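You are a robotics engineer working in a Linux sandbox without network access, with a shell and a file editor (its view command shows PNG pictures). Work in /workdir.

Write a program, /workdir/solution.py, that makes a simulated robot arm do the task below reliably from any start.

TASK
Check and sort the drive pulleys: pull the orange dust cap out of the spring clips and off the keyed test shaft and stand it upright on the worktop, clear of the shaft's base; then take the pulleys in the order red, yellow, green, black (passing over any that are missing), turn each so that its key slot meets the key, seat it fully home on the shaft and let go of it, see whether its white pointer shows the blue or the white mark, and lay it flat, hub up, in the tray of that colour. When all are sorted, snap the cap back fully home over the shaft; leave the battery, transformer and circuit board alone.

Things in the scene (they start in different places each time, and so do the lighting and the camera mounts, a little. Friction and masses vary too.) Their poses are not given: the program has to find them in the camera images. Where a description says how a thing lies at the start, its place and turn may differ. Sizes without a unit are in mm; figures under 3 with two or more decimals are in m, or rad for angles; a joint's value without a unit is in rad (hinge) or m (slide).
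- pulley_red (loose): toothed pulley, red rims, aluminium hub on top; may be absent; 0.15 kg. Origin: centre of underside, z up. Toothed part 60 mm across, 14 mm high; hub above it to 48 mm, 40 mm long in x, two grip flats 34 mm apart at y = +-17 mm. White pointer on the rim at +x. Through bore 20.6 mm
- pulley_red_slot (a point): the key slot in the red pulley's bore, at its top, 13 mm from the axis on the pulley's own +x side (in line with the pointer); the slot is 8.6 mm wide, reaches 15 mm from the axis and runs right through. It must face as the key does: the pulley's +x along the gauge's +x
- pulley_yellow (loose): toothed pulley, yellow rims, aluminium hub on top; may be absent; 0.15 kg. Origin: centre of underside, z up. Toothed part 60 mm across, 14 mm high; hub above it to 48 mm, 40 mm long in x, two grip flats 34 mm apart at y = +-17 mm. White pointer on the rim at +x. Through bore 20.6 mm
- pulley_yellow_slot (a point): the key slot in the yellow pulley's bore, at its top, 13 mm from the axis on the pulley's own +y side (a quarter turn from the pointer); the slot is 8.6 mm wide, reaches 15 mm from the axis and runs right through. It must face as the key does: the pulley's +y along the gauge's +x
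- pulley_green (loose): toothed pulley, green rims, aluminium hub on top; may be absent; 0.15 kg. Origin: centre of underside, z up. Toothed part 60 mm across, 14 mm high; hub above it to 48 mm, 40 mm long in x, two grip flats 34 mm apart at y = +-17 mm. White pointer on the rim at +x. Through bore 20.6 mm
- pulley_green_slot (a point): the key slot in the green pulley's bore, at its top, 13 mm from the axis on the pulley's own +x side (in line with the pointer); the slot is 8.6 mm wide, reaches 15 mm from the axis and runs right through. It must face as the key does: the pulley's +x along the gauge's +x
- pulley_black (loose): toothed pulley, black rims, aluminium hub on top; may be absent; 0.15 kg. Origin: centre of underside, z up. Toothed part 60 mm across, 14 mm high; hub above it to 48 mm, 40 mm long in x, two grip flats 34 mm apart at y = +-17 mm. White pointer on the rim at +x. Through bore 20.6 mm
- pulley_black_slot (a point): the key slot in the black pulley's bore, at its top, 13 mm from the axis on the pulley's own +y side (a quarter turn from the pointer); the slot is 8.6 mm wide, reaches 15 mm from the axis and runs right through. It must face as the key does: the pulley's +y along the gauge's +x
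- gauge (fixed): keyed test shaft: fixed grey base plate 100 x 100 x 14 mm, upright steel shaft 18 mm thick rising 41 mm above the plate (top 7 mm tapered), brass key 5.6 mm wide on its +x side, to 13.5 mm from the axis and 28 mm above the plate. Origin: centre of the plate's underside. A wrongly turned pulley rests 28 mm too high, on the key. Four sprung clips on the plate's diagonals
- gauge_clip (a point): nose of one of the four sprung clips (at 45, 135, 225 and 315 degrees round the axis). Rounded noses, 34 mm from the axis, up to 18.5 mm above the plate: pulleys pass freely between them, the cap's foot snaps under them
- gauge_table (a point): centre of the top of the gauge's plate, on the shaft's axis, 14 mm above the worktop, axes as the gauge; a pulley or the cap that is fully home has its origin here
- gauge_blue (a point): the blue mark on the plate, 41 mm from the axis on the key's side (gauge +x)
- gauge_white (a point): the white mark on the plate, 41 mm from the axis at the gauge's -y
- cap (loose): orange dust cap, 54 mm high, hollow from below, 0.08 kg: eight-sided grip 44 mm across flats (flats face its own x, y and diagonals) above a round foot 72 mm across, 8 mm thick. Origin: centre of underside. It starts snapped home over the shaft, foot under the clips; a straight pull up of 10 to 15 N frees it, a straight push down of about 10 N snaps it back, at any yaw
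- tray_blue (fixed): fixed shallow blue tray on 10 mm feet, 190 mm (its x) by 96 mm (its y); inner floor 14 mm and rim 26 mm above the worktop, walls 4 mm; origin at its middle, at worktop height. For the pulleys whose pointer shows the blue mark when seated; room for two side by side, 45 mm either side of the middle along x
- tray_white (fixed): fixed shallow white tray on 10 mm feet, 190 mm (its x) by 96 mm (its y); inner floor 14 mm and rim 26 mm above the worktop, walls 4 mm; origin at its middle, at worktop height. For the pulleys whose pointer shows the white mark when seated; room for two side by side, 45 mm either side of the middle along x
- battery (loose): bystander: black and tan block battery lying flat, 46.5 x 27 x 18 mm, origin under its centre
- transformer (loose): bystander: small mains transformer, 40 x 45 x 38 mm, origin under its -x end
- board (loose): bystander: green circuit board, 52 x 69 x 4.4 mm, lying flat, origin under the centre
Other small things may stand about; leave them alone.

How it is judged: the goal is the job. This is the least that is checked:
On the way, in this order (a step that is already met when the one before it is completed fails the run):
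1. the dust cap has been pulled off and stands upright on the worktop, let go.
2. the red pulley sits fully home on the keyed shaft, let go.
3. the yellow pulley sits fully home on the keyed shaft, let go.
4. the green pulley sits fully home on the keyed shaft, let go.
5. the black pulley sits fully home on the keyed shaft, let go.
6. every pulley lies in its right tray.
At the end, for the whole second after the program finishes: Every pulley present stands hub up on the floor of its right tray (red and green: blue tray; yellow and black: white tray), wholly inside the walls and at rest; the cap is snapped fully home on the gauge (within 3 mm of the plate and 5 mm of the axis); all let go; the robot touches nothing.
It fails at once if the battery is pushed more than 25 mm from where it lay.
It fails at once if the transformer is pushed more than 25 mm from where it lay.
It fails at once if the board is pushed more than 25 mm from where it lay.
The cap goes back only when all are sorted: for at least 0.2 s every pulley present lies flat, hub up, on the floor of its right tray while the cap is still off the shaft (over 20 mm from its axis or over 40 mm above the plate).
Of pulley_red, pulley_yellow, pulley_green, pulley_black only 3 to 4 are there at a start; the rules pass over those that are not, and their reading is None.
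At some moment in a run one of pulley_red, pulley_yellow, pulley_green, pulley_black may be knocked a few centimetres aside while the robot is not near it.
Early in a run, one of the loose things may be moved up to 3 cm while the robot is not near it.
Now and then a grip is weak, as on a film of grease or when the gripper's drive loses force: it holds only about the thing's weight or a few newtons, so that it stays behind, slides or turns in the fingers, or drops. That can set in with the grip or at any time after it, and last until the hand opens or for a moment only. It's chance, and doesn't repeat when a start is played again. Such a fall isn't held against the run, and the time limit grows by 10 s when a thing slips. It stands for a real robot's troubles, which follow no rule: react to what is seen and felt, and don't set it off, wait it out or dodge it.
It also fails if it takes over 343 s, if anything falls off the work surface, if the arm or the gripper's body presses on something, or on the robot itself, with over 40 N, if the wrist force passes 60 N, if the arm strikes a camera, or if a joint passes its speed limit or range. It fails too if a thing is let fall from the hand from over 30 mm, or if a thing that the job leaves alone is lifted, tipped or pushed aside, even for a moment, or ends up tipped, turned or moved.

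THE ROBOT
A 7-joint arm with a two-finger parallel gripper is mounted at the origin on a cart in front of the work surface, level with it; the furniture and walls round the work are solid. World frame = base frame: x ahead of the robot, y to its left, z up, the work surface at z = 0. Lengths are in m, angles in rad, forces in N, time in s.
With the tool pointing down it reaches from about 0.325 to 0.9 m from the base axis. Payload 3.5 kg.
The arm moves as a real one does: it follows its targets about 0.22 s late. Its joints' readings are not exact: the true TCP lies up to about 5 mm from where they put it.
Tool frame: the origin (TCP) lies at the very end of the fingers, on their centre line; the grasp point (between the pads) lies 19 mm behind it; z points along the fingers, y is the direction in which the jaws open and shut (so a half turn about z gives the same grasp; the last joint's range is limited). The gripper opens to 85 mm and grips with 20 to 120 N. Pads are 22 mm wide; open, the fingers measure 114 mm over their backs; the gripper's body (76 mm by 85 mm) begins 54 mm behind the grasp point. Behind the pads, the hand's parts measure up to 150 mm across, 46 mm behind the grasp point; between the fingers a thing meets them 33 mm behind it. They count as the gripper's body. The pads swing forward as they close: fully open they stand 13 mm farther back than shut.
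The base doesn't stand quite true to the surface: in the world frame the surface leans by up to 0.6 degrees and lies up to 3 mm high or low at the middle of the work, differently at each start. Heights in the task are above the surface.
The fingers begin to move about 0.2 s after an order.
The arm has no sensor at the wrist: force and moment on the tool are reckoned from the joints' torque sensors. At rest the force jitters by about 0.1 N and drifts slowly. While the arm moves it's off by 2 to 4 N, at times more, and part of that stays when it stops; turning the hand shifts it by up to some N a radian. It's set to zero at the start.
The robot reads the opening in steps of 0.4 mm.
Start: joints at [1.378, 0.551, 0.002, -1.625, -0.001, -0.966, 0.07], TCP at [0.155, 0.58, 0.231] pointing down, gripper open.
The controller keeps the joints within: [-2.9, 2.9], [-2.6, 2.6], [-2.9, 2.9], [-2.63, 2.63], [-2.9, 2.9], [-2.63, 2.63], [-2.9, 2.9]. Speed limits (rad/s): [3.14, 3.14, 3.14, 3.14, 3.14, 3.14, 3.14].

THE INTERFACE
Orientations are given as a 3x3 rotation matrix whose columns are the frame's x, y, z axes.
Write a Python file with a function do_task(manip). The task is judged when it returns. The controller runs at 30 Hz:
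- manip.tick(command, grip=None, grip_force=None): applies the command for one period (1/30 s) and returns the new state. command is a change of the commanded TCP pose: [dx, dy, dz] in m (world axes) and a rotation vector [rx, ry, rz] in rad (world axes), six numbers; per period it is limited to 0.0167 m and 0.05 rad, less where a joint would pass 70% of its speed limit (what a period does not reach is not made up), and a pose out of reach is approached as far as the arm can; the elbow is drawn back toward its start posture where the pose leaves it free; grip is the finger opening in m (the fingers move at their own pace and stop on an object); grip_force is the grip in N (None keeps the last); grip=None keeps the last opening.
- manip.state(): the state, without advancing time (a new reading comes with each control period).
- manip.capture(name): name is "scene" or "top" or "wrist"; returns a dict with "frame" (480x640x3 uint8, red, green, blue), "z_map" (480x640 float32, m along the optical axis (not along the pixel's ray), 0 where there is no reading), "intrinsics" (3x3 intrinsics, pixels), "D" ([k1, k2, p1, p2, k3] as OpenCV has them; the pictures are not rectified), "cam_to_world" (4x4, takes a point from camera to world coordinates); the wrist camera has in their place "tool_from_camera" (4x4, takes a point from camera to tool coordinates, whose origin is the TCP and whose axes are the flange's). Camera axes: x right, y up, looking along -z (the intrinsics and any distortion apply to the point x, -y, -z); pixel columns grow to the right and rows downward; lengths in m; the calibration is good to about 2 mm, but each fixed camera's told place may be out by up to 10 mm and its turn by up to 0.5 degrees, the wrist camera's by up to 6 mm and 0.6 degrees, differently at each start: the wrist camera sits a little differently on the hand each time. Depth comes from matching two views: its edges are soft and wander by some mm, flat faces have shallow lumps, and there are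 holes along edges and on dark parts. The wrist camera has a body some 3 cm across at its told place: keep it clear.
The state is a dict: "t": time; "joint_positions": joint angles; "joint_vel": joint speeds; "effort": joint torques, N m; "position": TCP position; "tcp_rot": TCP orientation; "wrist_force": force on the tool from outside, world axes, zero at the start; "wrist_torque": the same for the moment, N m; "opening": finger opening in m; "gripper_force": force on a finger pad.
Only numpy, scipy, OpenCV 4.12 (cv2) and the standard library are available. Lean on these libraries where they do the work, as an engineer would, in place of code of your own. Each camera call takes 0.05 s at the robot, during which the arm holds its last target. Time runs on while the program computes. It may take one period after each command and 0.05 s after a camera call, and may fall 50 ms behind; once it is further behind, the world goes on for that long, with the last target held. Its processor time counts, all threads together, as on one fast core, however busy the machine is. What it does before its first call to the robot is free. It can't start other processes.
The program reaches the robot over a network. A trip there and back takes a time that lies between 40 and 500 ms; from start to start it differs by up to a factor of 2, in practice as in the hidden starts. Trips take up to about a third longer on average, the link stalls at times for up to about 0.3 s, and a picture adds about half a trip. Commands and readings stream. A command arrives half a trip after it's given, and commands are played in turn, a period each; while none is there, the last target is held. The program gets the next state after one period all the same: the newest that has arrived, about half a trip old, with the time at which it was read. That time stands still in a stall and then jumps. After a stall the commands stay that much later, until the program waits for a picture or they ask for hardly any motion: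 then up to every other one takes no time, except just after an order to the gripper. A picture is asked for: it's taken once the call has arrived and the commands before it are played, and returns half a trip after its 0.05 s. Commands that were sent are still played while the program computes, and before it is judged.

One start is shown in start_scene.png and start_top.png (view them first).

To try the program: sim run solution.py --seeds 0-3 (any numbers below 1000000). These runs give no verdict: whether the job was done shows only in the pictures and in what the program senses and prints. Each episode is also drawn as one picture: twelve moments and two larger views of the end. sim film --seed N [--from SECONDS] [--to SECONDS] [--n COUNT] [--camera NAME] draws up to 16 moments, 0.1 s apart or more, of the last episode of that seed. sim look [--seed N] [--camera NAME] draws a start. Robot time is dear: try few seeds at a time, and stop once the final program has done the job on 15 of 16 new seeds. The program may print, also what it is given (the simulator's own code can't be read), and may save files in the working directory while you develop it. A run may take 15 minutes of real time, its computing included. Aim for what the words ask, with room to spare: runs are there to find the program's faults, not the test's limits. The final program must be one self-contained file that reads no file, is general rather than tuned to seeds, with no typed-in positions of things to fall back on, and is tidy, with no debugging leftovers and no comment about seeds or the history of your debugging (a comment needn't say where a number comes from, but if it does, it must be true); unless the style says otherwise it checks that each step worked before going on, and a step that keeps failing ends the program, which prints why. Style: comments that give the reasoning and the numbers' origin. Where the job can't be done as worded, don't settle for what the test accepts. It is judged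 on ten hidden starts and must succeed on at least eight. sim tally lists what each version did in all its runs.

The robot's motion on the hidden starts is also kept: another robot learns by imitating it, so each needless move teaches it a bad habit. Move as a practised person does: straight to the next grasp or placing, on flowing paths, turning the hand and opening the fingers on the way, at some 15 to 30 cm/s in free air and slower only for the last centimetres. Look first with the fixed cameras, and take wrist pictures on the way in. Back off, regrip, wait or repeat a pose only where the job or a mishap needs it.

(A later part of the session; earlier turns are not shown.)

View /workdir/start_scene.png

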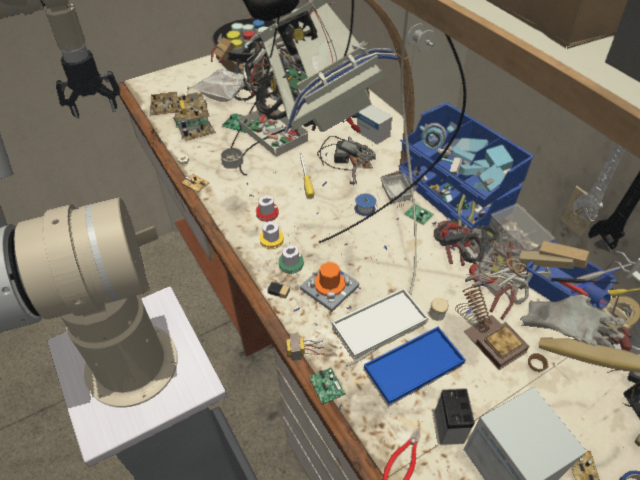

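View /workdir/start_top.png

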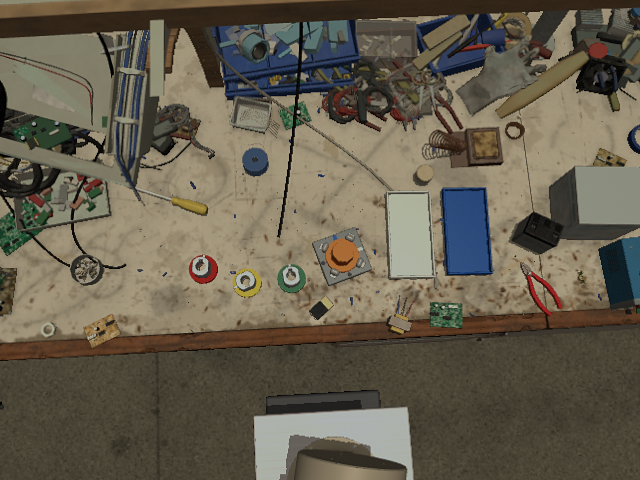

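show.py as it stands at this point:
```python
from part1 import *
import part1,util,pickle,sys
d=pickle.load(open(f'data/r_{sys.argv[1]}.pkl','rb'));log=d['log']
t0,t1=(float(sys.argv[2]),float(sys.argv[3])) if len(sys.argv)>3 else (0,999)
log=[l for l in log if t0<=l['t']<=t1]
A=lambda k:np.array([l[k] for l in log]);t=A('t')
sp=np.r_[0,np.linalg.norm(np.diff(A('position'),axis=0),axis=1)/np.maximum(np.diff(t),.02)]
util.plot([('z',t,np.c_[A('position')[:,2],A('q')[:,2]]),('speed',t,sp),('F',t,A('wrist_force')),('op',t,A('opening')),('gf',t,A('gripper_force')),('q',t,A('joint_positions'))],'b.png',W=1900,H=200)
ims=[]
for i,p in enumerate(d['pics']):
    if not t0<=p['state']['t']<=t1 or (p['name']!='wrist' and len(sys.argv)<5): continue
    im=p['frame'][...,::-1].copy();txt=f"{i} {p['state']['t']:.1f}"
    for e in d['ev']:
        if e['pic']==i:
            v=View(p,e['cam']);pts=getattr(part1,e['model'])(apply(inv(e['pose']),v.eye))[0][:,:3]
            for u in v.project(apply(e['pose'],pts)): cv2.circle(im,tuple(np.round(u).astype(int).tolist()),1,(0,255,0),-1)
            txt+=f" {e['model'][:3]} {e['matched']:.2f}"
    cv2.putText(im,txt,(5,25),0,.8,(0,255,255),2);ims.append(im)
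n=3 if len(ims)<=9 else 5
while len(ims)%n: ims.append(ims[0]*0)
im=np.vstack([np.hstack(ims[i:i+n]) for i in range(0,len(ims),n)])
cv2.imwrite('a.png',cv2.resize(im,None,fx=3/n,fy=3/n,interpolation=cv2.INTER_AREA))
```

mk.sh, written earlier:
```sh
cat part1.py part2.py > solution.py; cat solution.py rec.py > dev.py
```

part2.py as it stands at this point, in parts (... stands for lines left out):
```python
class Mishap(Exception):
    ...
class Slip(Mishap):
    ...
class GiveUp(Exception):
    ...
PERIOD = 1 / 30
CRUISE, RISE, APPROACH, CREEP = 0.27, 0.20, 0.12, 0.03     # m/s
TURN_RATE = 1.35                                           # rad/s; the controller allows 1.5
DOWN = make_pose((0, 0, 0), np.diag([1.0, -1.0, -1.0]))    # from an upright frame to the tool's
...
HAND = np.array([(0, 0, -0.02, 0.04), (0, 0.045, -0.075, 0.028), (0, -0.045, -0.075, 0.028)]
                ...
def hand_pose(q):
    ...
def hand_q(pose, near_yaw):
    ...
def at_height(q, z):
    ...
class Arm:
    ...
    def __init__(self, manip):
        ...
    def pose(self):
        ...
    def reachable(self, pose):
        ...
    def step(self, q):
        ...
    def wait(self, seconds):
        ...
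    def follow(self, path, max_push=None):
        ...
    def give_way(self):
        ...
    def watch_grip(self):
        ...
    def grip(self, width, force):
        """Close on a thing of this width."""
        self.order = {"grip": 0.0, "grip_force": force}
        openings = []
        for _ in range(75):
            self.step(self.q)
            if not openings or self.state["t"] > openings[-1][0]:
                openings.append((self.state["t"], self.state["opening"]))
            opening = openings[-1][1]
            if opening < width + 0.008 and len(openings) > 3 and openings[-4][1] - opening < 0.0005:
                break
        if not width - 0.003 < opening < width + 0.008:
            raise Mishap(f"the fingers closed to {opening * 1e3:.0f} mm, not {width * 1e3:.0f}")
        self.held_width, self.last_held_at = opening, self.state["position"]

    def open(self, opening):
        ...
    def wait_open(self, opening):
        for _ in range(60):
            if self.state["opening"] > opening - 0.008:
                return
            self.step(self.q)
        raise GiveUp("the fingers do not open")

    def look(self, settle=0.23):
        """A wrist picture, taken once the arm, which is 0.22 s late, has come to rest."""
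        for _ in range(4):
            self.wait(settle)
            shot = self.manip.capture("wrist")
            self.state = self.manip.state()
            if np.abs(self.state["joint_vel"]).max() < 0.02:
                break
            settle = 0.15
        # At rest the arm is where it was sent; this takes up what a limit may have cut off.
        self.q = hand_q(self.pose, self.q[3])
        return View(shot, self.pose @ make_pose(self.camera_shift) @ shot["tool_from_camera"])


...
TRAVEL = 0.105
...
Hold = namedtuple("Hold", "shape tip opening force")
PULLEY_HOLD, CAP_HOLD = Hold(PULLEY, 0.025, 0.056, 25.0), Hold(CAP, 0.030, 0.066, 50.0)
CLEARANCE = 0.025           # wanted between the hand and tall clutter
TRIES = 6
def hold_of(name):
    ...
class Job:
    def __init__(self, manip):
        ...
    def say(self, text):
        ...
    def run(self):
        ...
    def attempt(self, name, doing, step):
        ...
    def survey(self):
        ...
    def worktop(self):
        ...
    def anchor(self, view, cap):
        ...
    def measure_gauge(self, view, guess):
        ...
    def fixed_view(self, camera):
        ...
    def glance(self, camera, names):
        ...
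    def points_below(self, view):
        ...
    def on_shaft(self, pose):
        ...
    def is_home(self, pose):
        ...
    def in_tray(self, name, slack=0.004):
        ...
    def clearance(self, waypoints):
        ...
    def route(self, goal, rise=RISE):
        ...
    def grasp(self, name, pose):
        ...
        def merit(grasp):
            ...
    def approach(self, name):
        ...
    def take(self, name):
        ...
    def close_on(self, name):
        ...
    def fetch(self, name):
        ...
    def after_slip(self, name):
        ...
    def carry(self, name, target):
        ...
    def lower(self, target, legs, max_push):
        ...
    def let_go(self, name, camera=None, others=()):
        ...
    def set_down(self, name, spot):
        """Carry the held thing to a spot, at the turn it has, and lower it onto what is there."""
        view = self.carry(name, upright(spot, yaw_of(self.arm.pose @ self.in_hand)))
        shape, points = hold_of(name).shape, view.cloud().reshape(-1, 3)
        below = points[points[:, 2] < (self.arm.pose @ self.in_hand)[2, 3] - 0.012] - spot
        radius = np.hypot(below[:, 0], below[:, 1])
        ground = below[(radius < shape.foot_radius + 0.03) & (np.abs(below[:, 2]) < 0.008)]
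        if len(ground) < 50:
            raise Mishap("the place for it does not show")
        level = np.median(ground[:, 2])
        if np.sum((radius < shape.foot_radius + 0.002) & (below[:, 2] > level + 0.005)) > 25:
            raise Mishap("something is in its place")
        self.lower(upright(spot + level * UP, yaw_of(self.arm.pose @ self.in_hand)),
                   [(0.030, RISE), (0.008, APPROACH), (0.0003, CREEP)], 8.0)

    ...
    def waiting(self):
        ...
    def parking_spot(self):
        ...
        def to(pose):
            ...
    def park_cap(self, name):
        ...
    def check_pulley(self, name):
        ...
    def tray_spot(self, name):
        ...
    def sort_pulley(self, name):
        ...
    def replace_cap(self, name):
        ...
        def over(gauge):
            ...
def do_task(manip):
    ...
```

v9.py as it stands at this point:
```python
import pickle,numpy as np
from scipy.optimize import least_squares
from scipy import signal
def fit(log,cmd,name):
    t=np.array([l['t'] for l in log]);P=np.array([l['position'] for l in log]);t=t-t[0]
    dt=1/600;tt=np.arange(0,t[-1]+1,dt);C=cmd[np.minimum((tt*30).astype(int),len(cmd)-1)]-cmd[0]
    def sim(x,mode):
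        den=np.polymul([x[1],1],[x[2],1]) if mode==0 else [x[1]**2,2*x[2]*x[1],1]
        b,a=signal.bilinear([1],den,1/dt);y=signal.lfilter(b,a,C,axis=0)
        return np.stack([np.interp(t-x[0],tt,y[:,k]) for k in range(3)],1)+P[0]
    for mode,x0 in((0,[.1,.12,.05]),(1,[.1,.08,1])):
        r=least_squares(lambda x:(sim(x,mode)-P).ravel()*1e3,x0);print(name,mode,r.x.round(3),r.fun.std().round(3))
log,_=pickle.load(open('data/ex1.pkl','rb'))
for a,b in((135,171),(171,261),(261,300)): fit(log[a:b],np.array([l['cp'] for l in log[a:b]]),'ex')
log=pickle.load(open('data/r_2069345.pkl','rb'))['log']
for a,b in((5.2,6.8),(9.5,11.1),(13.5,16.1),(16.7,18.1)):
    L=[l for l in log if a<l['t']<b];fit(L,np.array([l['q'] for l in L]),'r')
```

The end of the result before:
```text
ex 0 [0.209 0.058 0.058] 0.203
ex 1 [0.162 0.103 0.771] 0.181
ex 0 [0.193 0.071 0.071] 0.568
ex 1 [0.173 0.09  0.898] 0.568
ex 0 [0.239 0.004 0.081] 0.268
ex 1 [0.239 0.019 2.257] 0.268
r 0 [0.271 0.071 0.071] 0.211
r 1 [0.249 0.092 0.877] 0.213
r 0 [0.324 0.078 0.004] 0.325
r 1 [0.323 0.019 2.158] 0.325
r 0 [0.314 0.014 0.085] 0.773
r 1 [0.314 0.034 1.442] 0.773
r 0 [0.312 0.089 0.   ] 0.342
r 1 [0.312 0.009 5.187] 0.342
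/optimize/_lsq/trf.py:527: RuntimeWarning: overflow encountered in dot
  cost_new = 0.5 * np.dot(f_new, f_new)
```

```bash
cd /workdir; python3 - <<'E'
s=open('part2.py').read()
s=s.replace('''        shape, points = hold_of(name).shape, view.cloud().reshape(-1, 3)
        below = points[points[:, 2] < (self.arm.pose @ self.in_hand)[2, 3] - 0.012] - spot
''','''        shape, cloud = hold_of(name).shape, view.cloud()
        # Depth smears for some pixels round the held thing and the fingers.
        held = cloud[..., 2] > (self.arm.pose @ self.in_hand)[2, 3] - 0.005
        below = cloud[~ndimage.maximum_filter(held, 9)] - spot
''')
s=s.replace('''settle=0.23):
        """A wrist picture, taken once the arm, which is 0.22 s late, has come to rest."""''','''settle=0.37):
        """A wrist picture at rest; the arm is 0.22 s late and takes a little more to settle."""''')
s=s.replace('''        openings = []
        for _ in range(75):
            self.step(self.q)
            if not openings or self.state["t"] > openings[-1][0]:
                openings.append((self.state["t"], self.state["opening"]))
            opening = openings[-1][1]
            if opening < width + 0.008 and len(openings) > 3 and openings[-4][1] - opening < 0.0005:
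                break
''','''        opening, since = self.state["opening"], self.state["t"]
        for _ in range(75):
            self.step(self.q)
            if self.state["opening"] < opening - 0.0005:
                since = self.state["t"]
            opening = self.state["opening"]
            if self.state["gripper_force"] > 0.7 * force and opening < width + 0.001:
                break
            if opening < width + 0.008 and self.state["t"] - since > 0.15:
                break
''')
open('part2.py','w').write(s)
E
sh mk.sh; time sim run dev.py --seeds 3;python3 show.py 2069345
```

View /workdir/a.png

View /workdir/b.png

```text
seed 3: stopped at 118.64 s: the program stopped with an error, or used up its computing time (118.64 s, 0.17 s of it while the program computed)
  peaks (forces smoothed over 0.04 s; joint_speed as a share of its limit): {'wrist_N': 11.79, 'joint_speed': 0.45}
  printed:
    Traceback (most recent call last):
      File "/workdir/dev.py", line 1148, in do_task
        pickle.dump(dict(log=LOG,pics=PICS,ev=EV,shift=j.arm.camera_shift,trays=j.trays,where=j.where),open(f'data/r_{k}.pkl','wb'))
        ~~~~~~~~~~~^^^^^^^^^^^^^^^^^^^^^^^^^^^^^^^^^^^^^^^^^^^^^^^^^^^^^^^^^^^^^^^^^^^^^^^^^^^^^^^^^^^^^^^^^^^^^^^^^^^^^^^^^^^^^^^^^
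    OSError: [Errno 27] File too large
       0.0 s  found red, yellow, green, black
      11.3 s  cap off and standing on the worktop
      23.7 s  red is fully home and shows the blue mark
      28.5 s  red lies in the blue tray
      43.1 s  yellow is fully home and shows the white mark
      48.2 s  yellow lies in the white tray
      62.8 s  green is fully home and shows the blue mark
      67.7 s  green lies in the blue tray
      86.6 s  black is fully home and shows the white mark
      92.0 s  black lies in the white tray
     106.5 s  green lies in the blue tray
     117.5 s  cap snapped home
     118.5 s  done
    id 2069345 shift [-0.2 -0.6  3.4] map [-7.1 11.3 -1.5]
seed 3 drawn, picture: /workdir/pics/film_19_3.png
1 run

real	3m29.452s
user	0m0.049s
sys	0m0.001s
Traceback (most recent call last):
  File "/workdir/show.py", line 3, in <module>
    d=pickle.load(open(f'data/r_{sys.argv[1]}.pkl','rb'));log=d['log']
_pickle.UnpicklingError: pickle data was truncated
```

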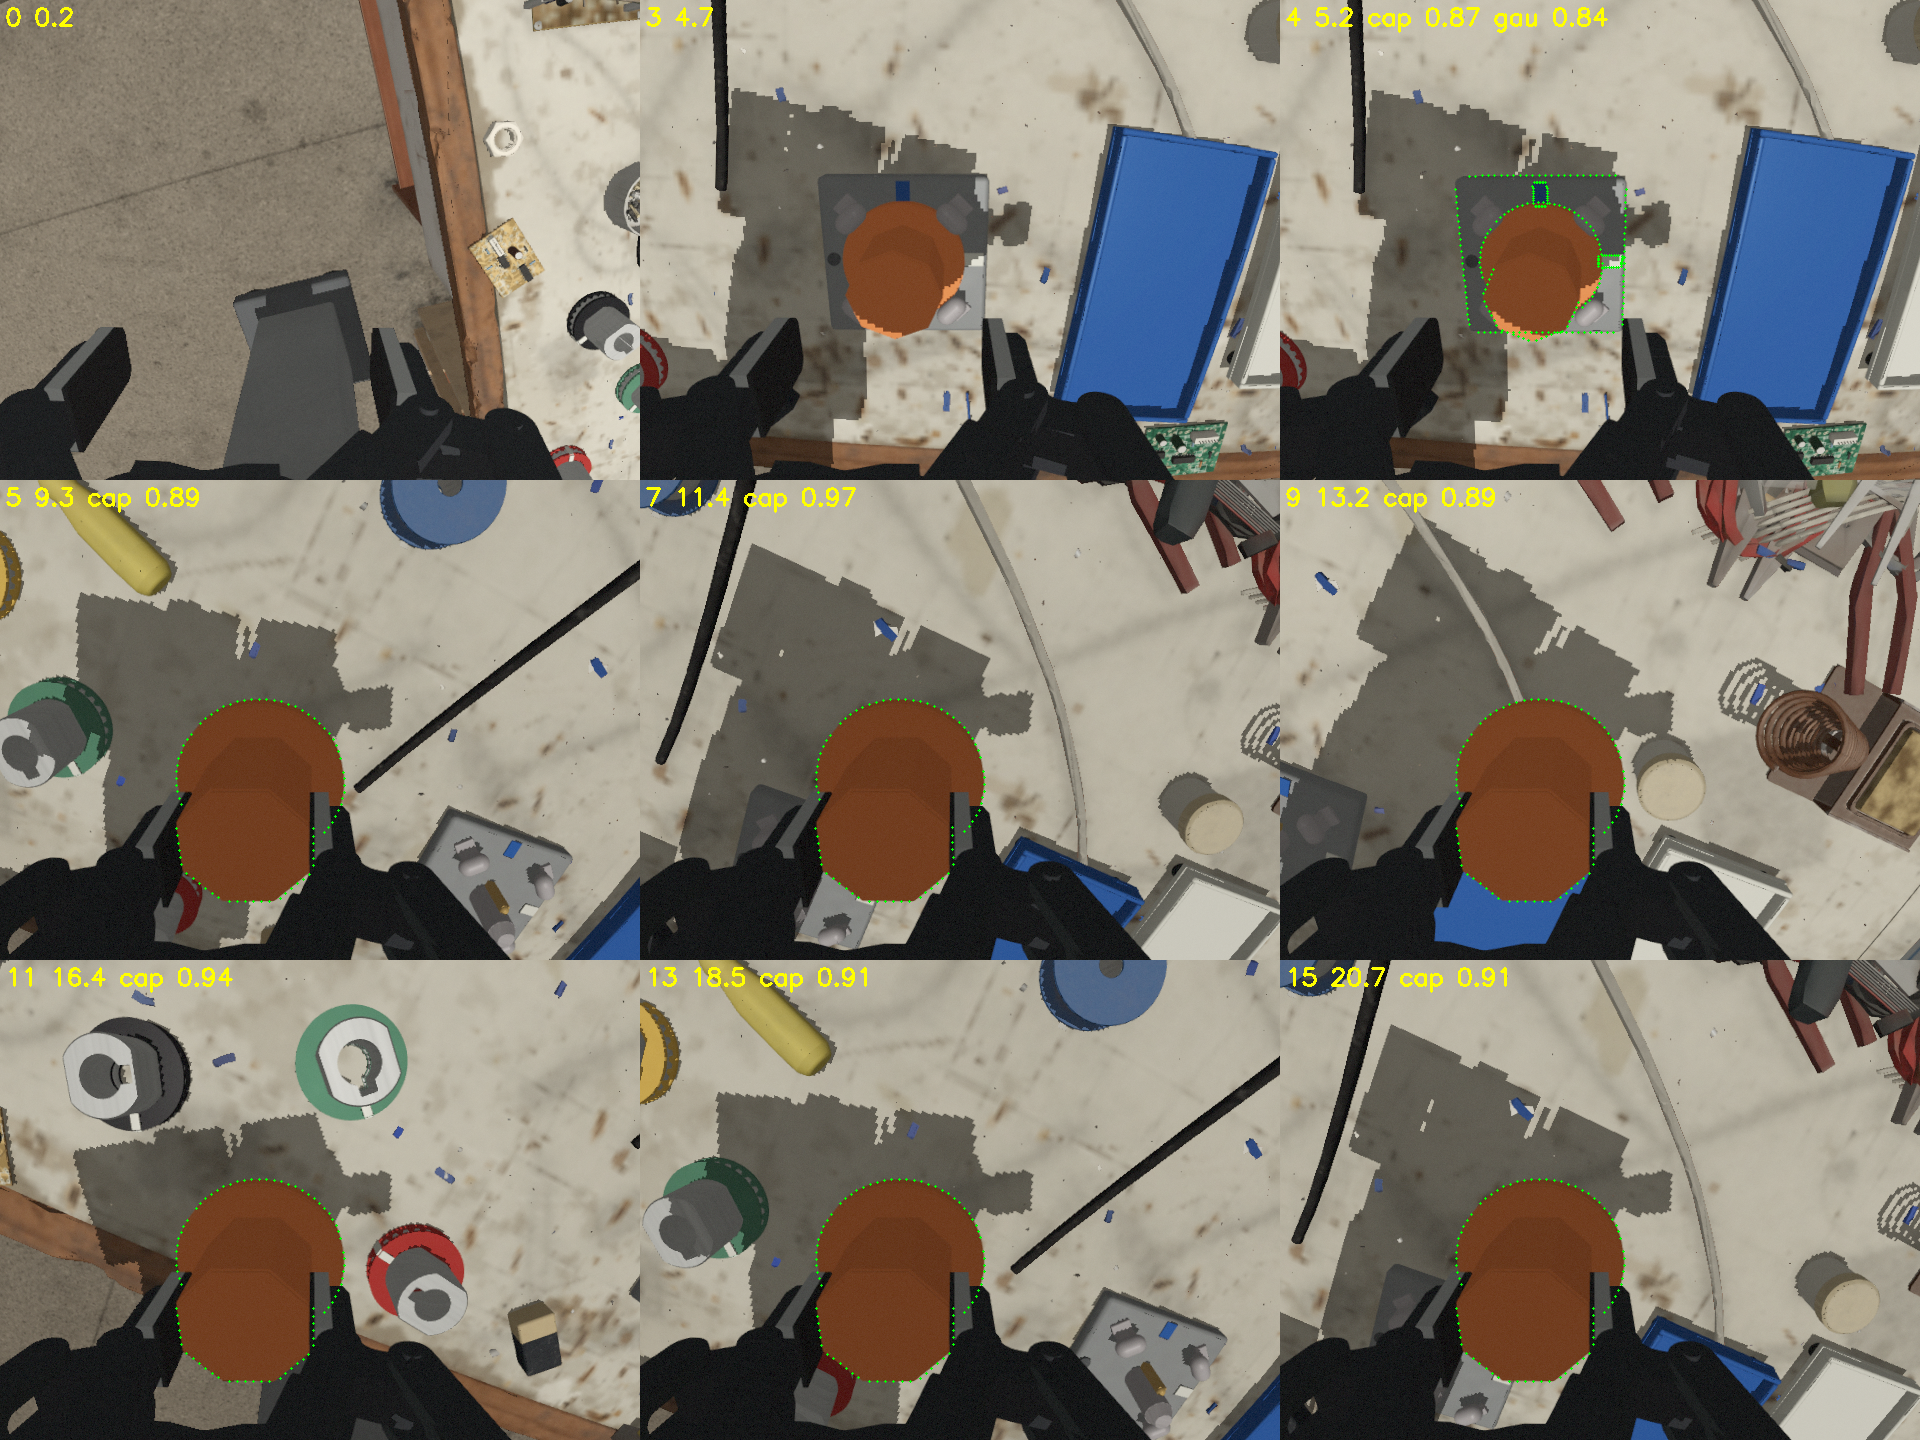

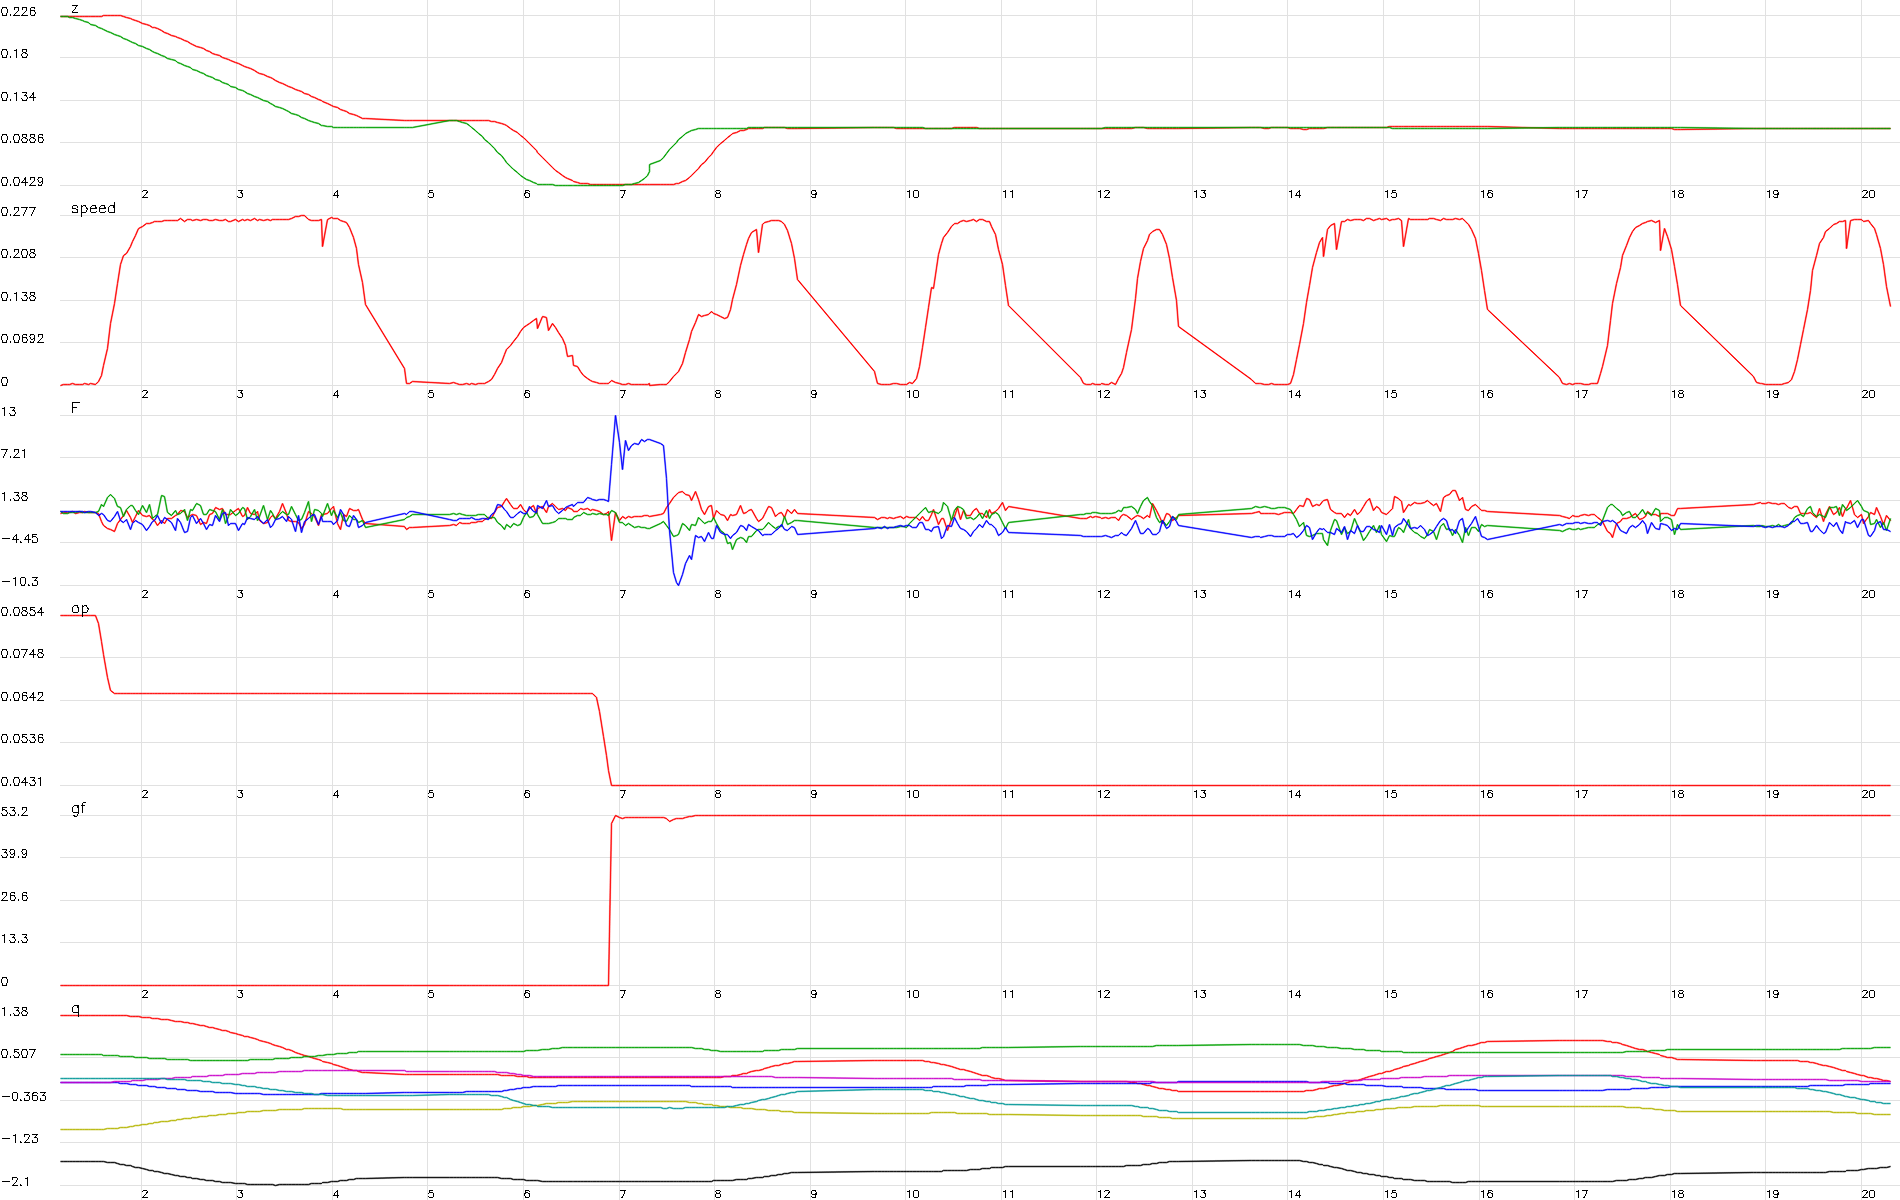

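```bash
cd /workdir; ls -la data/r_*; python3 - <<'E'
import pickle,os
u=pickle._Unpickler(open('data/r_2069345.pkl','rb'))
try: u.load()
except Exception as e: print(e)
ds=[v for v in u.memo.values() if isinstance(v,dict)]
log=[v for v in ds if 'q' in v and 'k' in v];pics=[v for v in ds if 'frame' in v and 'state' in v]
print(len(log),len(pics),pics[-1]['state']['t'])
for i,p in enumerate(pics): pickle.dump(p,open(f'data/p_2069345_{i}.pkl','wb'))
pickle.dump(dict(log=log,n=len(pics),ev=[]),open('data/r_2069345.pkl','wb'))
s=open('rec.py').read()
s=s.replace("    pickle.dump(dict(log=LOG,pics=PICS,","    for i,p in enumerate(PICS): pickle.dump(p,open(f'data/p_{k}_{i}.pkl','wb'))\n    pickle.dump(dict(log=LOG,n=len(PICS),")
open('rec.py','w').write(s)
open('util.py','a').write('''
def load(k):
    d=pickle.load(open(f'data/r_{k}.pkl','rb'));d['pics']=[pickle.load(open(f'data/p_{k}_{i}.pkl','rb')) for i in range(d['n'])];return d
''')
s=open('show.py').read().replace("pickle.load(open(f'data/r_{sys.argv[1]}.pkl','rb'))","util.load(sys.argv[1])");open('show.py','w').write(s)
E
python3 show.py 2069345
```

View /workdir/pics/film_19_3.png

View /workdir/a.png

View /workdir/b.png

```text
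-rw-r--r-- 1 agent agent 67108864 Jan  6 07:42 data/r_2069345.pkl

2681 30 43.0667
```

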